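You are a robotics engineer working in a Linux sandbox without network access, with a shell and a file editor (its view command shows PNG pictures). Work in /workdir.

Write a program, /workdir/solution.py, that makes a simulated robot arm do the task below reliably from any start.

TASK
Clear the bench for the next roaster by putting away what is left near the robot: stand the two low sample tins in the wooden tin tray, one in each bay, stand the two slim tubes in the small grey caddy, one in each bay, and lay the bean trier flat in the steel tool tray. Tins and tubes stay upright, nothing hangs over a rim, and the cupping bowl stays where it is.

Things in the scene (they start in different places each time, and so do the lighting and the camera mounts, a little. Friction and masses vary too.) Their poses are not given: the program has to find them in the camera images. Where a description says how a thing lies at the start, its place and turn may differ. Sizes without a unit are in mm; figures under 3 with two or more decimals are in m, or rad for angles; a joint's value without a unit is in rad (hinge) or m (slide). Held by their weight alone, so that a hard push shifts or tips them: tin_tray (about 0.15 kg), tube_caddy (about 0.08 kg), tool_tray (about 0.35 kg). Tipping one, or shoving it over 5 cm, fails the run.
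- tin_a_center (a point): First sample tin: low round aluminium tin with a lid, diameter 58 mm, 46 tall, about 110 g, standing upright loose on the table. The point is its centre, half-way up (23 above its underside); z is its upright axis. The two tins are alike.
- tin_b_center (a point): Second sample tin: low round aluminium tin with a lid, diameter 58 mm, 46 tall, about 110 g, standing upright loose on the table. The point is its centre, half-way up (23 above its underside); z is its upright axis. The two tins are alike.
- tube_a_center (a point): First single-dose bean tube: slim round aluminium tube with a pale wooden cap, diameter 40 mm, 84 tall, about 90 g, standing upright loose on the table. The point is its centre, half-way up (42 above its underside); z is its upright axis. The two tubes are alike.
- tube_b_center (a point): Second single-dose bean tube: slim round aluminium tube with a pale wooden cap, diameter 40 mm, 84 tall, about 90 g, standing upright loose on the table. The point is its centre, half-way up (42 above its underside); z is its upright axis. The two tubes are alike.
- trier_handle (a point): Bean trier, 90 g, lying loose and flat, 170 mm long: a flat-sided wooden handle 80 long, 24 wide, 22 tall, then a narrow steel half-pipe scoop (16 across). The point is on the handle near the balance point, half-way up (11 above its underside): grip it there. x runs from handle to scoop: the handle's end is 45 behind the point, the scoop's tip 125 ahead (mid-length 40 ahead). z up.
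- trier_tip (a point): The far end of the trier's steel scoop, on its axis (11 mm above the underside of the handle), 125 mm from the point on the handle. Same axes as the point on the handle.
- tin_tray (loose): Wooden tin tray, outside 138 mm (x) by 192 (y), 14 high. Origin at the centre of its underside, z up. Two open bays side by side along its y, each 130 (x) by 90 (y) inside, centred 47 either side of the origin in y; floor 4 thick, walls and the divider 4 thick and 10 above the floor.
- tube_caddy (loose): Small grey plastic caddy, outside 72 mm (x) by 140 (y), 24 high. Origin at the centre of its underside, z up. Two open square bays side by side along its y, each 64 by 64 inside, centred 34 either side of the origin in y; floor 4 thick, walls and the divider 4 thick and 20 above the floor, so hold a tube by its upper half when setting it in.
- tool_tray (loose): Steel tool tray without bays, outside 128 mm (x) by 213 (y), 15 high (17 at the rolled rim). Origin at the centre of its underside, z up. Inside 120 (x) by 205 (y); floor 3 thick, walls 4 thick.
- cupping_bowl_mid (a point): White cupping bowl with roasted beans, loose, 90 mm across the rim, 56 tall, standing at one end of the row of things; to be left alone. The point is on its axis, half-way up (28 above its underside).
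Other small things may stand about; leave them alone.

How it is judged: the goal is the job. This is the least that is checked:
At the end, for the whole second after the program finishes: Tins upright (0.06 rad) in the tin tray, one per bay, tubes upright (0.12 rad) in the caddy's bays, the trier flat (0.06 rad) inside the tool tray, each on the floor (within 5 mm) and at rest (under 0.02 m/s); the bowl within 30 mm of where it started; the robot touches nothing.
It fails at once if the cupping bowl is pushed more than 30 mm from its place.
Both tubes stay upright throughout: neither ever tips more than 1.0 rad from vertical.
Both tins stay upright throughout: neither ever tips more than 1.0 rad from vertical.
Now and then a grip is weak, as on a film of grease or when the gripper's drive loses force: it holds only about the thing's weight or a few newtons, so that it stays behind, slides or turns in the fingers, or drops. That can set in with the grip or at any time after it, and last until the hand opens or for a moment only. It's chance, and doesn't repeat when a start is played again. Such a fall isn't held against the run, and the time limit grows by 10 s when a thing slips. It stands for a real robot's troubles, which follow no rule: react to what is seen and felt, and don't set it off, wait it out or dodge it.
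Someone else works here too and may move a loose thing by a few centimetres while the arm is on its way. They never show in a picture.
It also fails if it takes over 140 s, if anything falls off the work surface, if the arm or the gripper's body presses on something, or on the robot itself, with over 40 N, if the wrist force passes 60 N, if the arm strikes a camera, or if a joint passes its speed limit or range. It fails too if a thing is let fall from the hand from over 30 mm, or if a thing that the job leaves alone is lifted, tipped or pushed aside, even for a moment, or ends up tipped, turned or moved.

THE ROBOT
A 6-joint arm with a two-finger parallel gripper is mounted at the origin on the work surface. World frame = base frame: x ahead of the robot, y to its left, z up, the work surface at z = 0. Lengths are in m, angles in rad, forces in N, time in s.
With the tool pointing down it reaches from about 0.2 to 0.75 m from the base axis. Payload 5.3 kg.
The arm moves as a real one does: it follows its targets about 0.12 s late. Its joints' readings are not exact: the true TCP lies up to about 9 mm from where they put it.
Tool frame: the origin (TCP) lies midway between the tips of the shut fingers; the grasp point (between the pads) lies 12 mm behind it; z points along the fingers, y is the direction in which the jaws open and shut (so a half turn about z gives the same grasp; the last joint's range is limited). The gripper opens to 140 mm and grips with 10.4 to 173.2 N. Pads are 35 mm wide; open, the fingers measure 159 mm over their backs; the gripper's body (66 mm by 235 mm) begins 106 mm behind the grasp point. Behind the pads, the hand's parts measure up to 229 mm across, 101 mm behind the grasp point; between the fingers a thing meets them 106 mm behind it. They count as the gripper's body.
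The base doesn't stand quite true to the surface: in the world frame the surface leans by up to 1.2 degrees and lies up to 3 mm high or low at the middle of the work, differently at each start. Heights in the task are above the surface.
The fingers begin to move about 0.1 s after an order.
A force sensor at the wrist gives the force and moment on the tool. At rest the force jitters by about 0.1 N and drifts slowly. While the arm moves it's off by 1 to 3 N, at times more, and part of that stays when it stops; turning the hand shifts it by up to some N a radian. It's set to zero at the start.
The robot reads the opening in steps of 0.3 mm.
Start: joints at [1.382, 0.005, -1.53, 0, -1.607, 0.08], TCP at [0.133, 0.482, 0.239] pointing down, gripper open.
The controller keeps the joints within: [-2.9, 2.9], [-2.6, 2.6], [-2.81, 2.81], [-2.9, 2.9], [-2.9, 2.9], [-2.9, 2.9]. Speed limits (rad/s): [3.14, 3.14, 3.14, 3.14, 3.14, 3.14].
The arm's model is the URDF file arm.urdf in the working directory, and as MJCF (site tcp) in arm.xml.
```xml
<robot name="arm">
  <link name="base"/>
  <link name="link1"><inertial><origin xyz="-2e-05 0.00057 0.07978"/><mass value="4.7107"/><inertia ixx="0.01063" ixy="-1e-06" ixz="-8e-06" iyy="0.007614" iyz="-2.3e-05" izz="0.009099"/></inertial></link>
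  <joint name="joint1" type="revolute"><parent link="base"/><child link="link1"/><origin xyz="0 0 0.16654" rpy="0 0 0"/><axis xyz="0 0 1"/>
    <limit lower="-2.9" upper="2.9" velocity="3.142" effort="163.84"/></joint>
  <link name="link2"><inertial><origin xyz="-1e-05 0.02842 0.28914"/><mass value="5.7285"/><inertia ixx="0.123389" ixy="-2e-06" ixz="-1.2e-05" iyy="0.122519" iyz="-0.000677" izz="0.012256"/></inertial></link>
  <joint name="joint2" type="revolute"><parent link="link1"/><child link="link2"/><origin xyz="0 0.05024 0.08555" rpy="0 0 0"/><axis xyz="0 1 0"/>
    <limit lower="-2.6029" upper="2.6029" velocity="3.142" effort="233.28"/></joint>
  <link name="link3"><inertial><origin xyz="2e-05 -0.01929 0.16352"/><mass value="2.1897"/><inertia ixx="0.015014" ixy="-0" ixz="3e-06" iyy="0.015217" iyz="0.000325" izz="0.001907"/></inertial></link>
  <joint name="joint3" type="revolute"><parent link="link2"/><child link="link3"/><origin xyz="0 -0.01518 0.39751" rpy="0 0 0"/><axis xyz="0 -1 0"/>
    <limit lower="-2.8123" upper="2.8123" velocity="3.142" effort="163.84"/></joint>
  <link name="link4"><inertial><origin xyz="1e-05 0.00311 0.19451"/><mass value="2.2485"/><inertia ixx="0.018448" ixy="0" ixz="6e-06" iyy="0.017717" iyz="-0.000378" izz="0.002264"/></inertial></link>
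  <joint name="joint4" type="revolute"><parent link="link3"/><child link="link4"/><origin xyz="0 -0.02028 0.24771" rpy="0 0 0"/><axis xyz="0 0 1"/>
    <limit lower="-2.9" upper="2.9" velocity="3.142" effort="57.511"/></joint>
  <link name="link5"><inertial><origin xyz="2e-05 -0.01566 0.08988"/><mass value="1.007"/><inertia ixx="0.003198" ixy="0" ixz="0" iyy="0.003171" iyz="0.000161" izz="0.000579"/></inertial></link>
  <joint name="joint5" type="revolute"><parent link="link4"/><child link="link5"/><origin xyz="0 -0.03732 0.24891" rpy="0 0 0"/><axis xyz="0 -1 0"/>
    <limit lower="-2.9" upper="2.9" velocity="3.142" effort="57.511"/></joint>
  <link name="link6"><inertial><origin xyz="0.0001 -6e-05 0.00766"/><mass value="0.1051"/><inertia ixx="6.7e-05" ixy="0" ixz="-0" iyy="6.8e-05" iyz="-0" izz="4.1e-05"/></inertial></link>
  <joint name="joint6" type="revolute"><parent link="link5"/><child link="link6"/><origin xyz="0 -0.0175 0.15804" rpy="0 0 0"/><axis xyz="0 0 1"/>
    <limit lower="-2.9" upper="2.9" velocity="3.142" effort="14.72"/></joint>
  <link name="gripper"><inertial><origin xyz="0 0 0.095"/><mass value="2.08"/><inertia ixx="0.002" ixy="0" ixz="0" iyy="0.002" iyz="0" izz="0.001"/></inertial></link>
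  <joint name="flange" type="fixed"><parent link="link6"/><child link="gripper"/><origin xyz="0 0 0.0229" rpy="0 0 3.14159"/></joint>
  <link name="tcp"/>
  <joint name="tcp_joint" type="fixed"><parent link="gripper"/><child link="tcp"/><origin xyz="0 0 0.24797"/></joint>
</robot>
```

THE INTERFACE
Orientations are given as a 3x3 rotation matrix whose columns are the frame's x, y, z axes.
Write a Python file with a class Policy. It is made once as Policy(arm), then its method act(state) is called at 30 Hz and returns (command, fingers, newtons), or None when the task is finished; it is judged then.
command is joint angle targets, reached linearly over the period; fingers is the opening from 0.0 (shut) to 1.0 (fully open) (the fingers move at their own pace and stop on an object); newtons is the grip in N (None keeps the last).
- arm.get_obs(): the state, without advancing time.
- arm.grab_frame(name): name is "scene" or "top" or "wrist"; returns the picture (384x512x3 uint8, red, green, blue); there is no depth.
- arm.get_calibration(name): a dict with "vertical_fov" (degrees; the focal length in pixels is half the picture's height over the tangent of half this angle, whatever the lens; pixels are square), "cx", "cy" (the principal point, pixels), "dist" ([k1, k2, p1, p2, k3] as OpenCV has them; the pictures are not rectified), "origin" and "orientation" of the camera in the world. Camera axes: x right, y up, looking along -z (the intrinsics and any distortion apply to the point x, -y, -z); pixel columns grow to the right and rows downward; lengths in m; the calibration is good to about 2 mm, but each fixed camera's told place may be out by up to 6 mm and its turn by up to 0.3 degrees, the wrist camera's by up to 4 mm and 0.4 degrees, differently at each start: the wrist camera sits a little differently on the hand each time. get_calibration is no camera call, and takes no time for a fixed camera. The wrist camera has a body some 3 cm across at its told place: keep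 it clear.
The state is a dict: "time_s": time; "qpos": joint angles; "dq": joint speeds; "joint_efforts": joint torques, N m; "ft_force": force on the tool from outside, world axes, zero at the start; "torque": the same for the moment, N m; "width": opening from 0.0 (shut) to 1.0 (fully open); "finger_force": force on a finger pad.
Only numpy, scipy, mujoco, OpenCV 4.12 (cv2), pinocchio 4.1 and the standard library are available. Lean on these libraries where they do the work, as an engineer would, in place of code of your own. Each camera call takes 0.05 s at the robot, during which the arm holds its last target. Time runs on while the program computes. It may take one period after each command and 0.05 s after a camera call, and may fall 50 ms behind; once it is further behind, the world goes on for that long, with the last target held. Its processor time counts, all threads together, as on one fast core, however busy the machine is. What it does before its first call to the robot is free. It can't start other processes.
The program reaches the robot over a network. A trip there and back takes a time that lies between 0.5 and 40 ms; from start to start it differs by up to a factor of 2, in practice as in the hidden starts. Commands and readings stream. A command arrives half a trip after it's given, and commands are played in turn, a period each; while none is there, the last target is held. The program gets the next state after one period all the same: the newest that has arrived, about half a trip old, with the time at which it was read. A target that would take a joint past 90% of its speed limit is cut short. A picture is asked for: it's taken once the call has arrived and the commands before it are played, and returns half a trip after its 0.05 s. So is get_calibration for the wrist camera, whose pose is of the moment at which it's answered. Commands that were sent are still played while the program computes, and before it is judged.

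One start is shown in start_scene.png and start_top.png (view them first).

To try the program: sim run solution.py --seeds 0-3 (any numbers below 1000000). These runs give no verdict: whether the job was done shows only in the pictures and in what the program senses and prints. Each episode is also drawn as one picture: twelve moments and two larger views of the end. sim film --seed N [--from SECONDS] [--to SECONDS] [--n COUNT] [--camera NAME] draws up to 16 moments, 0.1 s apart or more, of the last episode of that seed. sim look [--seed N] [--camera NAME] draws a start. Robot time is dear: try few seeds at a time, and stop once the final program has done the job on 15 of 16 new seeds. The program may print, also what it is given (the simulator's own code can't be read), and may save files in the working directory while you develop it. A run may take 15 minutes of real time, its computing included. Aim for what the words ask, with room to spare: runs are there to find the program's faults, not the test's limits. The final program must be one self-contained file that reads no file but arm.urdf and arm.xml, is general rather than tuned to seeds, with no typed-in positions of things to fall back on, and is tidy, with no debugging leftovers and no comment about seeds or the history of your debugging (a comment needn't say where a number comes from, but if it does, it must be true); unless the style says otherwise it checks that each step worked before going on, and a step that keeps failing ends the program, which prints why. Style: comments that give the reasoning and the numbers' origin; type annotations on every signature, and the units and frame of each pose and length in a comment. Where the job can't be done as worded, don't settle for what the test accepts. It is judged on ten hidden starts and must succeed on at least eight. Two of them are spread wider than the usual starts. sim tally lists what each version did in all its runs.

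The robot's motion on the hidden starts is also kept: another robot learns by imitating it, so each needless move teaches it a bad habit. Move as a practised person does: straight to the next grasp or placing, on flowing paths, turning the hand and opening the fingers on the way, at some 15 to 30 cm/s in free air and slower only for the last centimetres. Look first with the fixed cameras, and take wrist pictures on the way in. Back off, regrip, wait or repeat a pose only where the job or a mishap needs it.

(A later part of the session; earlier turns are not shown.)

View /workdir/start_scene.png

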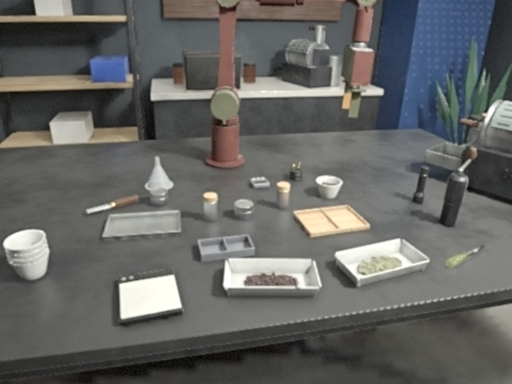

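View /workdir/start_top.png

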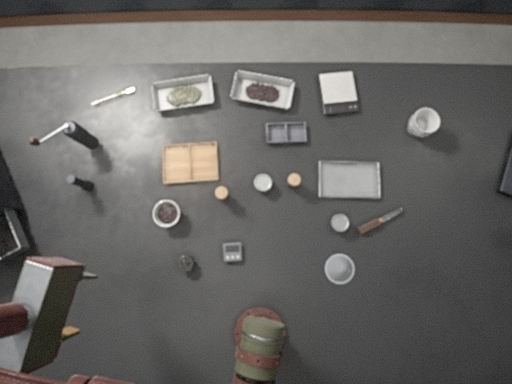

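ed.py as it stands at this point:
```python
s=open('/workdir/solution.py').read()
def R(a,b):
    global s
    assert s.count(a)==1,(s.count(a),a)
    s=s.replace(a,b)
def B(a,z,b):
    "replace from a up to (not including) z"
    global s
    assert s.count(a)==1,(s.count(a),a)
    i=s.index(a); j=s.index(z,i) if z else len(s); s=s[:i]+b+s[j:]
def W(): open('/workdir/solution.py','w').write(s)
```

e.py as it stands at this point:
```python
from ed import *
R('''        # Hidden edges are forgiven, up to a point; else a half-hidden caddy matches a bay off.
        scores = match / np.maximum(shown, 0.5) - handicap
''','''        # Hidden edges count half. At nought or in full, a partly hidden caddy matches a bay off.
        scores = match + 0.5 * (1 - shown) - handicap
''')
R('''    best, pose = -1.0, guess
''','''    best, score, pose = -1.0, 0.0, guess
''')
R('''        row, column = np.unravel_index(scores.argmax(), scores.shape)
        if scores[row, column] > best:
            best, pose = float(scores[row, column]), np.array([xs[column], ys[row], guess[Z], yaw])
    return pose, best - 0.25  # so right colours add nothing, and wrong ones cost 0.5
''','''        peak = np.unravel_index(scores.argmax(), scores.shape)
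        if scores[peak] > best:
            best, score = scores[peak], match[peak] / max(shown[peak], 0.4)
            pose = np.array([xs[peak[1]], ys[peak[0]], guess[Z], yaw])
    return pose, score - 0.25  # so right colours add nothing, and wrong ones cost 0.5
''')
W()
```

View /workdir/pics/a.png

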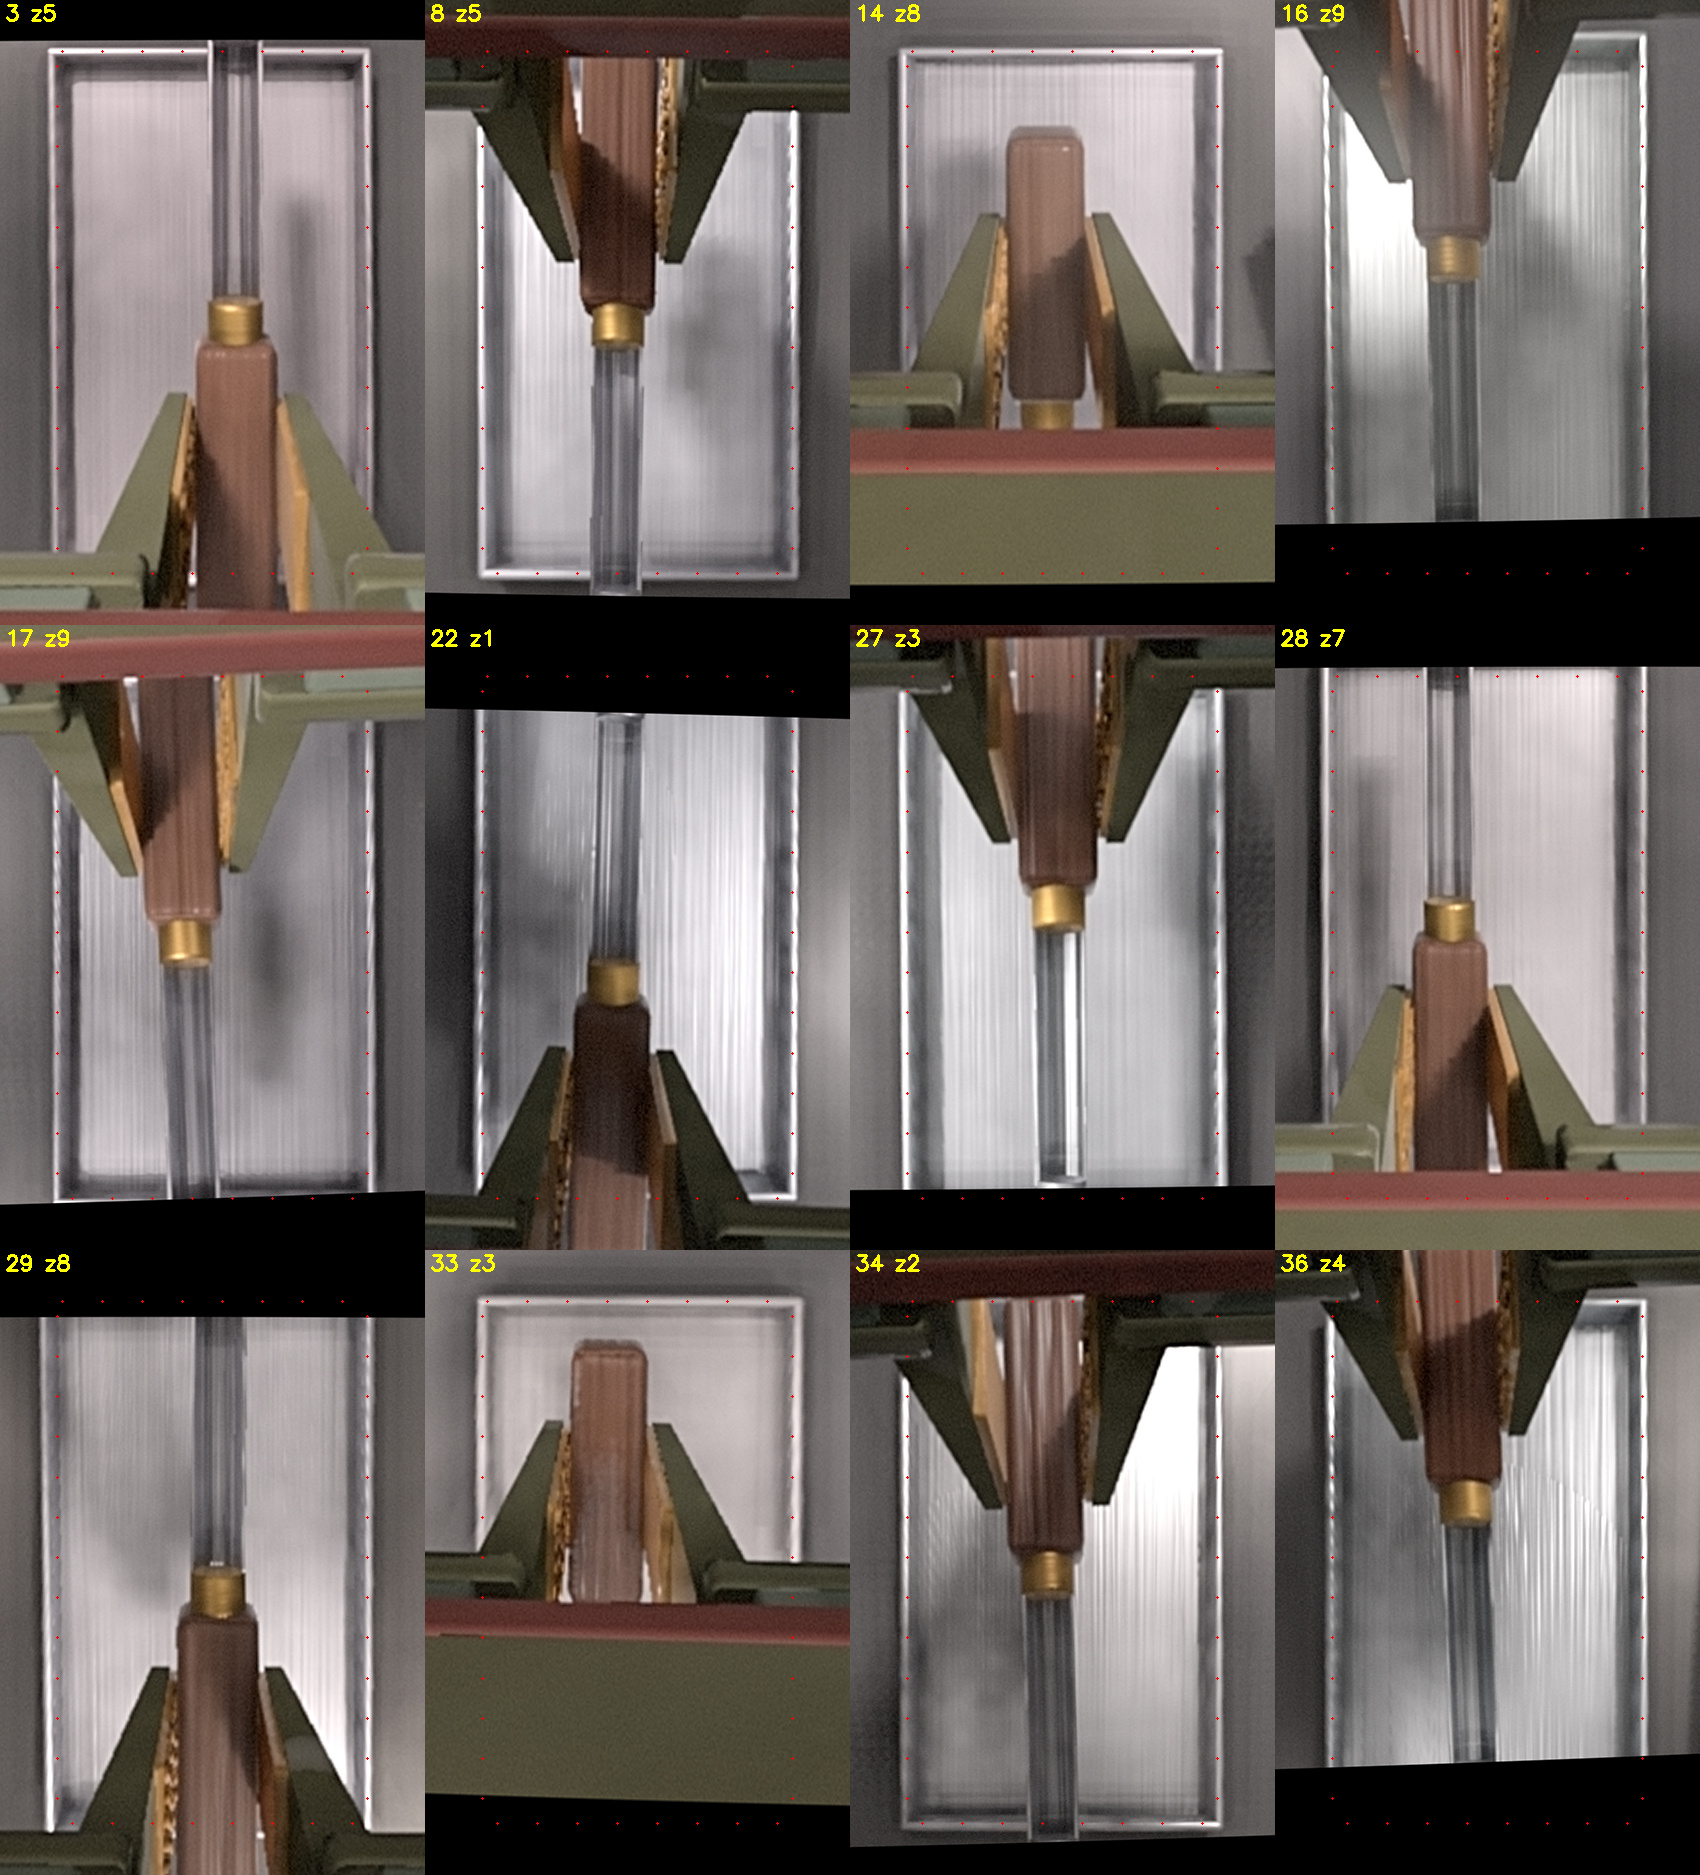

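```bash
cd /workdir && cat > e.py <<'E'
from ed import *
R('''TOOL_TRAY = container("tool tray", (0.128, 0.213, 0.016), 0.003, (0.0,), GREY, 0.0)
''','''# The tool tray's rolled rim shows about 1 mm outside its walls.
TOOL_TRAY = container("tool tray", (0.130, 0.215, 0.017), 0.003, (0.0,), GREY, 0.008)
''')
B('''    # The coarse match can be one edge off''','''def all_yaws''','''    # The coarse match can be one edge off where several run side by side. So the fine fit starts
    # from the guess as well, and if need be from all round the match.
    z_give = 0.004 if shape.ranging else 0.0
    fits = [refine(picture, shape, start, z_give) for start in (pose, guess)]
    if max(support for _, support in fits) < 0.8:
        fits += [refine(picture, shape, pose + np.r_[turn(pose[YAW]) @ shift, 0], z_give)
                 for shift in block((-0.003, 0.003), (-0.003, 0.003), [0])]
    shown = np.array([picture.share_shown(Thing(shape, pose)) for pose, _ in fits])
    support = np.array([support for _, support in fits])
    # Where the picture can't tell, as along a tray whose ends are hidden, the guess decides.
    strayed = np.array([math.dist(pose[:2], guess[:2]) for pose, _ in fits])
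    best = ((support - 0.4) * shown - STRAY * strayed).argmax()
    enough = shown[best] > (0.25 if shape.period else 0.5)
    return fits[best][0] if enough and support[best] > 0.55 else None


''')
R('''def locate(''','''STRAY = 1.0
def locate(''')
R('''    return params, strength[abs(offsets - jacobian @ step) < 1.3].sum() / max(shown.sum(), 1)''',
'''    return params, strength[abs(offsets - jacobian @ step) < 1.5].sum() / max(shown.sum(), 1)''')
W()
E
python e.py; export OMP_NUM_THREADS=1; python t6.py solution
```

View /workdir/pics/a.png

```text
tin tray real 0.25 54 miss 0 bad [1, 0, 0] med 0.9 max 8.4 cpu 0.073
tin tray real 0.4 123 miss 0 bad [0, 0, 0] med 0.7 max 2.6 cpu 0.069
tin tray real 0.55 297 miss 0 bad [0, 0, 0] med 0.7 max 5.0 cpu 0.070
tin tray other 0.25 219 miss 0 bad [0, 0, 1] med 1.1 max 20.3 cpu 0.068
tin tray other 0.4 318 miss 0 bad [1, 3, 2] med 0.8 max 10.2 cpu 0.073
tin tray other 0.55 273 miss 0 bad [0, 0, 0] med 0.6 max 3.8 cpu 0.072
caddy real 0.25 30 miss 0 bad [0, 1, 0] med 1.2 max 12.7 cpu 0.052
caddy real 0.4 66 miss 0 bad [0, 0, 0] med 0.6 max 1.5 cpu 0.052
caddy real 0.55 369 miss 0 bad [0, 0, 0] med 0.7 max 3.7 cpu 0.050
caddy other 0.25 117 miss 0 bad [2, 3, 3] med 1.0 max 69.8 cpu 0.052
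caddy other 0.4 111 miss 0 bad [0, 0, 0] med 0.7 max 2.7 cpu 0.064
caddy other 0.55 408 miss 1 bad [2, 3, 1] med 0.6 max 16.9 cpu 0.063
tool tray real 0.25 18 miss 0 bad [0, 1, 1] med 0.5 max 11.7 cpu 0.072
tool tray real 0.4 120 miss 0 bad [11, 18, 18] med 3.8 max 22.6 cpu 0.071
tool tray real 0.55 126 miss 0 bad [8, 14, 12] med 1.9 max 19.0 cpu 0.073
tool tray other 0.25 294 miss 3 bad [7, 10, 13] med 1.2 max 22.8 cpu 0.071
tool tray other 0.4 258 miss 0 bad [11, 20, 16] med 1.5 max 35.3 cpu 0.072
tool tray other 0.55 144 miss 0 bad [1, 2, 1] med 0.6 max 16.8 cpu 0.071
43
```

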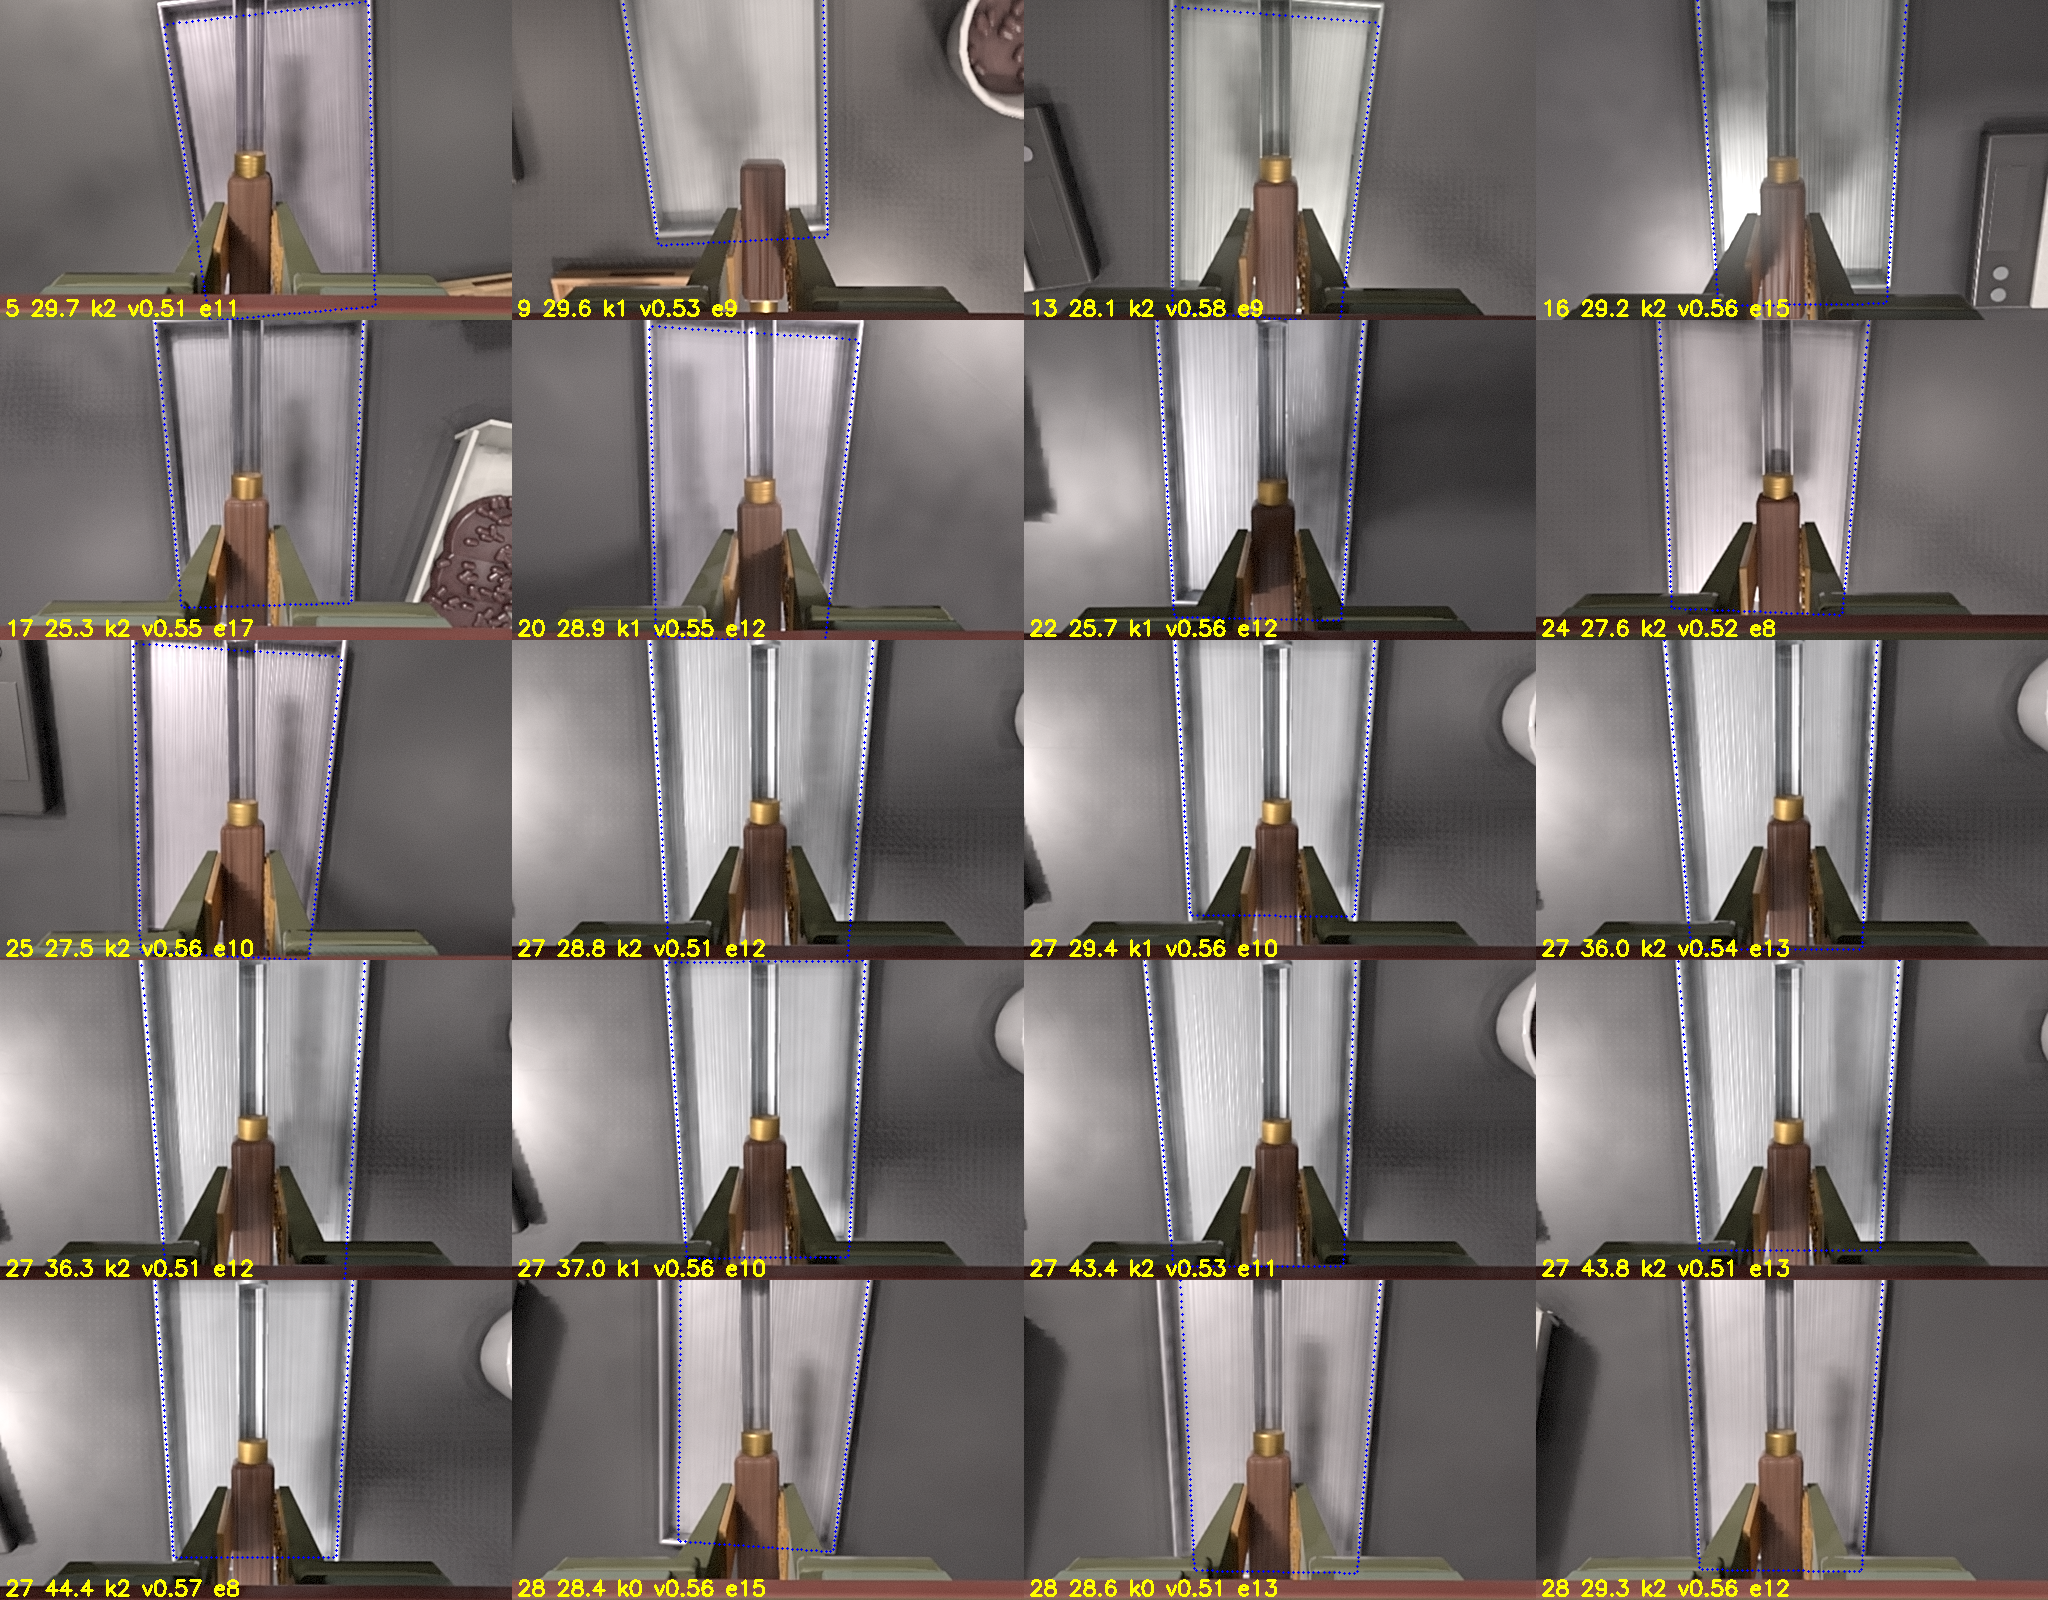

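```bash
cd /workdir && grep -n -A6 '^TRIER = ' v1.py; cat > t11.py <<'E'
import pickle,cv2,numpy as np,sys,os,solution as S
from multiprocessing import Pool
def load(seed):
    if seed<24:
        d=pickle.load(open(f'data/s{seed}.pkl','rb')); return np.mean([d['top'],d['top2']],0),d['top_cal'],d['st']['qpos']
    d=pickle.load(open(f'data/r{seed}.pkl','rb')); r=d['rec']; return np.mean([r[2][2],r[3][2]],0),r[4][2],d['log'][0]['st']['qpos']
L=S.line
sides=[L((0.048, y, 0.011), (0.122, y, 0.011)) for y in (-0.008, 0.008)]
V={'cur':S.TRIER,
 'old':S.TRIER._replace(edges=np.vstack([S.box(.04,.0115,.019,x=-.005),*sides])),
 'wide':S.TRIER._replace(edges=np.vstack([S.box(.04,.012,.019,x=-.005),*[L((0.04, y, 0.011), (0.124, y, 0.011)) for y in (-0.008, 0.008)]])),
 'handle2':S.TRIER._replace(edges=np.vstack([S.box(.04,.012,.019,x=-.005,step=.002),*sides])),
 'handle':S.TRIER._replace(edges=np.vstack([S.box(.04,.012,.019,x=-.005,step=.002),*[L((0.048, y, 0.011), (0.122, y, 0.011),.008) for y in (-0.008, 0.008)]])),
}
def one(seed):
    im,cal,q=load(seed); pic=S.Picture(im,S.Camera.told(cal))
    for so in S.Kinematics().solids(q): pic.hide(so)
    mid=np.array([.44,0,0,0]); out={}
    def se(sh,cell=None):
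        a=(pic,sh,mid,(.34,.65),S.all_yaws(sh),cell or (.004 if sh.period else .003))
        r=S.search(*a); r2=S.search(*a,taken=[r[0]+np.array([x,y,0,0]) for x in (-.06,-.03,0,.03,.06) for y in (-.06,-.03,0,.03,.06)]); return r,r2
    for i,sh in enumerate((S.TIN_TRAY,S.TUBE,S.TUBE,S.TOOL_TRAY,S.TIN,S.TIN,S.CADDY,S.BOWL)):
        r,r2=se(sh); out[sh.name+str(i)]=(r[1],r2[1],*r[0]); pic.hide(S.Thing(sh,S.refine(pic,sh,r[0])[0]).solid(),1)
    for k,sh in V.items():
        r,r2=se(sh); out[k]=(r[1],r2[1],*r[0])
    return out
seeds=list(range(24))+[s for s in list(range(24,38))+[100,101,102,103,104] if os.path.exists(f'data/r{s}.pkl')]
with Pool(4) as P: R=P.map(one,seeds)
for k in R[0]:
    v=np.array([r[k] for r in R]); m=v[:,0]-v[:,1]
    print('%-11s min %.2f (seed %d) 2nd %.2f rival max %.2f margin %.2f (seed %d) 2nd %.2f'%(k,v[:,0].min(),seeds[v[:,0].argmin()],np.sort(v[:,0])[1],v[:,1].max(),m.min(),seeds[m.argmin()],np.sort(m)[1]))
print({k:np.round(R[seeds.index(32)][k],3).tolist() for k in V})
im=load(32)[0]; cv2.imwrite('pics/a.png',cv2.resize(im[...,::-1],None,fx=3,fy=3,interpolation=cv2.INTER_CUBIC))
E
OMP_NUM_THREADS=1 python t11.py
```

View /workdir/pics/a.png

```text
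171:TRIER = Shape("trier", 0.018,
172-              np.vstack([box(0.040, 0.0115, 0.019, x=-0.005),
173-                         *(line((0.048, y, 0.011), (0.125, y, 0.011)) for y in (-0.008, 0.008))]),
174-              np.vstack([patch(BROWN, 0.036, 0.006, x=-0.005), patch(GREY, 0.03, 0.004, 0.09, n=5),
175-                         *(patch(GREY, 0.036, 0.002, y=y, n=4) for y in (-0.026, 0.026))]),
176-              2 * math.pi,
177-              discs(line((-0.040, 0, 0.022), (0.120, 0, 0.022), 0.012), 0.013), 0.36,
tin tray0   min 0.66 (seed 21) 2nd 0.73 rival max 0.32 margin 0.52 (seed 28) 2nd 0.53
tube1       min 0.92 (seed 103) 2nd 0.94 rival max 0.97 margin -0.00 (seed 34) 2nd -0.00
tube2       min 0.83 (seed 103) 2nd 0.85 rival max 0.70 margin 0.26 (seed 104) 2nd 0.27
tool tray3  min 0.77 (seed 25) 2nd 0.86 rival max 0.54 margin 0.34 (seed 23) 2nd 0.38
tin4        min 0.95 (seed 103) 2nd 0.95 rival max 0.97 margin -0.01 (seed 7) 2nd -0.00
tin5        min 0.93 (seed 36) 2nd 0.94 rival max 0.77 margin 0.20 (seed 3) 2nd 0.20
caddy6      min 0.61 (seed 103) 2nd 0.62 rival max 0.59 margin 0.16 (seed 103) 2nd 0.19
bowl7       min 0.48 (seed 102) 2nd 0.49 rival max 0.53 margin 0.07 (seed 37) 2nd 0.07
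cur         min 0.42 (seed 32) 2nd 0.44 rival max 0.62 margin -0.06 (seed 20) 2nd -0.05
old         min 0.46 (seed 32) 2nd 0.55 rival max 0.77 margin -0.10 (seed 32) 2nd -0.09
wide        min 0.43 (seed 32) 2nd 0.54 rival max 0.76 margin -0.12 (seed 32) 2nd -0.07
handle2     min 0.47 (seed 32) 2nd 0.50 rival max 0.71 margin -0.12 (seed 32) 2nd -0.09
handle      min 0.47 (seed 32) 2nd 0.47 rival max 0.70 margin -0.15 (seed 32) 2nd -0.14
{'cur': [0.418, 0.351, 0.672, 0.328, 0.0, 1.536], 'old': [0.46, 0.555, 0.388, 0.46, 0.0, 4.398], 'wide': [0.433, 0.553, 0.392, 0.476, 0.0, 4.398], 'handle2': [0.47, 0.59, 0.388, 0.46, 0.0, 4.398], 'handle': [0.468, 0.616, 0.388, 0.46, 0.0, 4.398]}
[ WARN:0@169.053] global loadsave.cpp:1063 imwrite_ Unsupported depth image for selected encoder is fallbacked to CV_8U.
```

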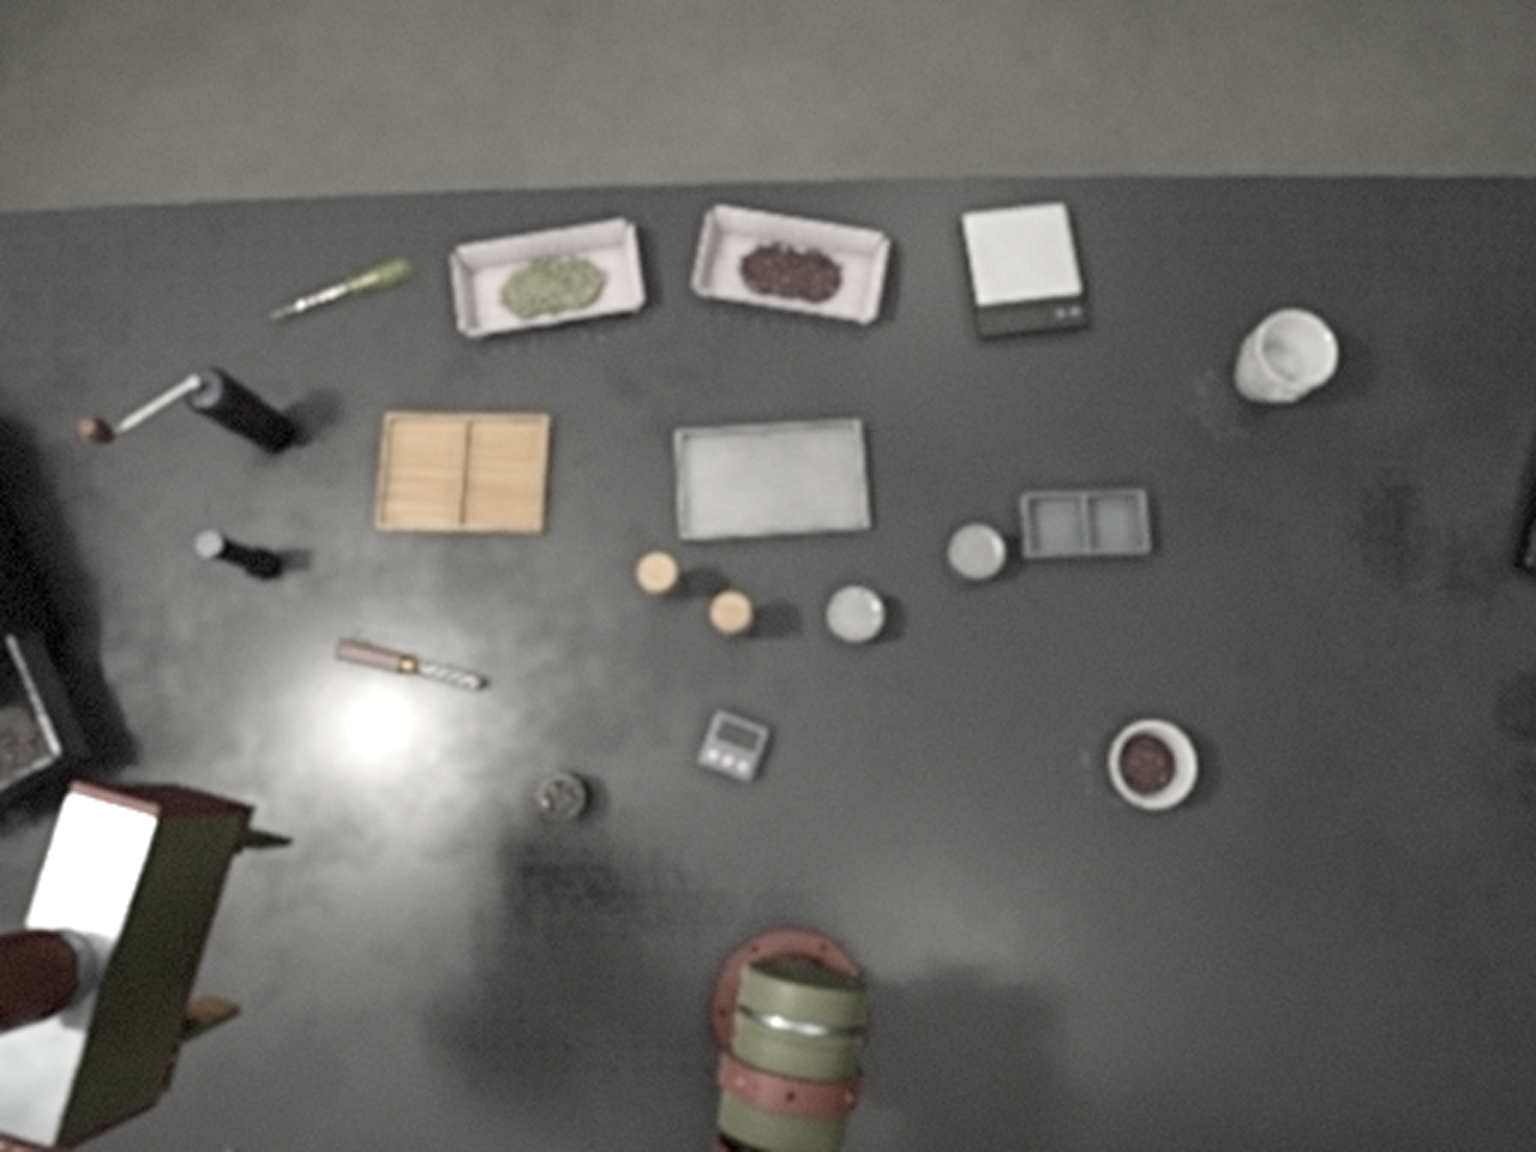

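```bash
cd /workdir && cat > e.py <<'E'
from ed import *
R('''           yaws: Iterable[float], cell: float, taken: Sequence[Array] = ()) -> tuple[Array, float]:''',
'''           yaws: Iterable[float], cell: float, taken: Sequence[Array] = (),
           benefit: float = 0.0) -> tuple[Array, float]:''')
R('''`cell` (m) is the grid's pitch.
''','''`cell` (m) is the grid's pitch.
    `benefit` is what an edge that is hidden counts for, where one that shows counts 1.
''')
R('''        # Hidden edges count half. At nought or in full, a partly hidden caddy matches a bay off.
        scores = match + 0.5 * (1 - shown) - handicap''','''        scores = match + benefit * (1 - shown) - handicap''')
R('''    pose, score = search(picture, shape, guess, (spread, spread), yaws,
                         0.0025 if shape.period else 0.002, taken)''','''    # Hidden edges count half. At nought or in full, a partly hidden caddy matches a bay off.
    pose, score = search(picture, shape, guess, (spread, spread), yaws,
                         0.0025 if shape.period else 0.002, taken, 0.5)''')
W()
E
python e.py; OMP_NUM_THREADS=1 python t11.py 2>&1 | tail -14
```

```text
tin tray0   min 0.66 (seed 21) 2nd 0.73 rival max 0.32 margin 0.50 (seed 21) 2nd 0.52
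tube1       min 0.92 (seed 103) 2nd 0.94 rival max 0.97 margin -0.00 (seed 34) 2nd -0.00
tube2       min 0.83 (seed 103) 2nd 0.85 rival max 0.70 margin 0.26 (seed 104) 2nd 0.27
tool tray3  min 0.77 (seed 25) 2nd 0.86 rival max 0.54 margin 0.34 (seed 23) 2nd 0.38
tin4        min 0.95 (seed 103) 2nd 0.95 rival max 0.97 margin -0.01 (seed 7) 2nd -0.00
tin5        min 0.93 (seed 36) 2nd 0.94 rival max 0.77 margin 0.20 (seed 3) 2nd 0.20
caddy6      min 0.61 (seed 103) 2nd 0.62 rival max 0.45 margin 0.16 (seed 103) 2nd 0.19
bowl7       min 0.48 (seed 102) 2nd 0.49 rival max 0.44 margin 0.07 (seed 37) 2nd 0.07
cur         min 0.35 (seed 32) 2nd 0.44 rival max 0.60 margin -0.12 (seed 3) 2nd -0.07
old         min 0.46 (seed 32) 2nd 0.55 rival max 0.50 margin 0.11 (seed 25) 2nd 0.11
wide        min 0.43 (seed 32) 2nd 0.54 rival max 0.50 margin 0.09 (seed 32) 2nd 0.09
handle2     min 0.47 (seed 32) 2nd 0.50 rival max 0.45 margin 0.14 (seed 12) 2nd 0.15
handle      min 0.47 (seed 32) 2nd 0.47 rival max 0.58 margin -0.03 (seed 17) 2nd 0.15
{'cur': [0.351, 0.194, 0.392, 0.472, 0.0, 4.398], 'old': [0.46, 0.331, 0.388, 0.46, 0.0, 4.398], 'wide': [0.433, 0.345, 0.392, 0.476, 0.0, 4.398], 'handle2': [0.47, 0.272, 0.388, 0.46, 0.0, 4.398], 'handle': [0.468, 0.23, 0.388, 0.46, 0.0, 4.398]}
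```

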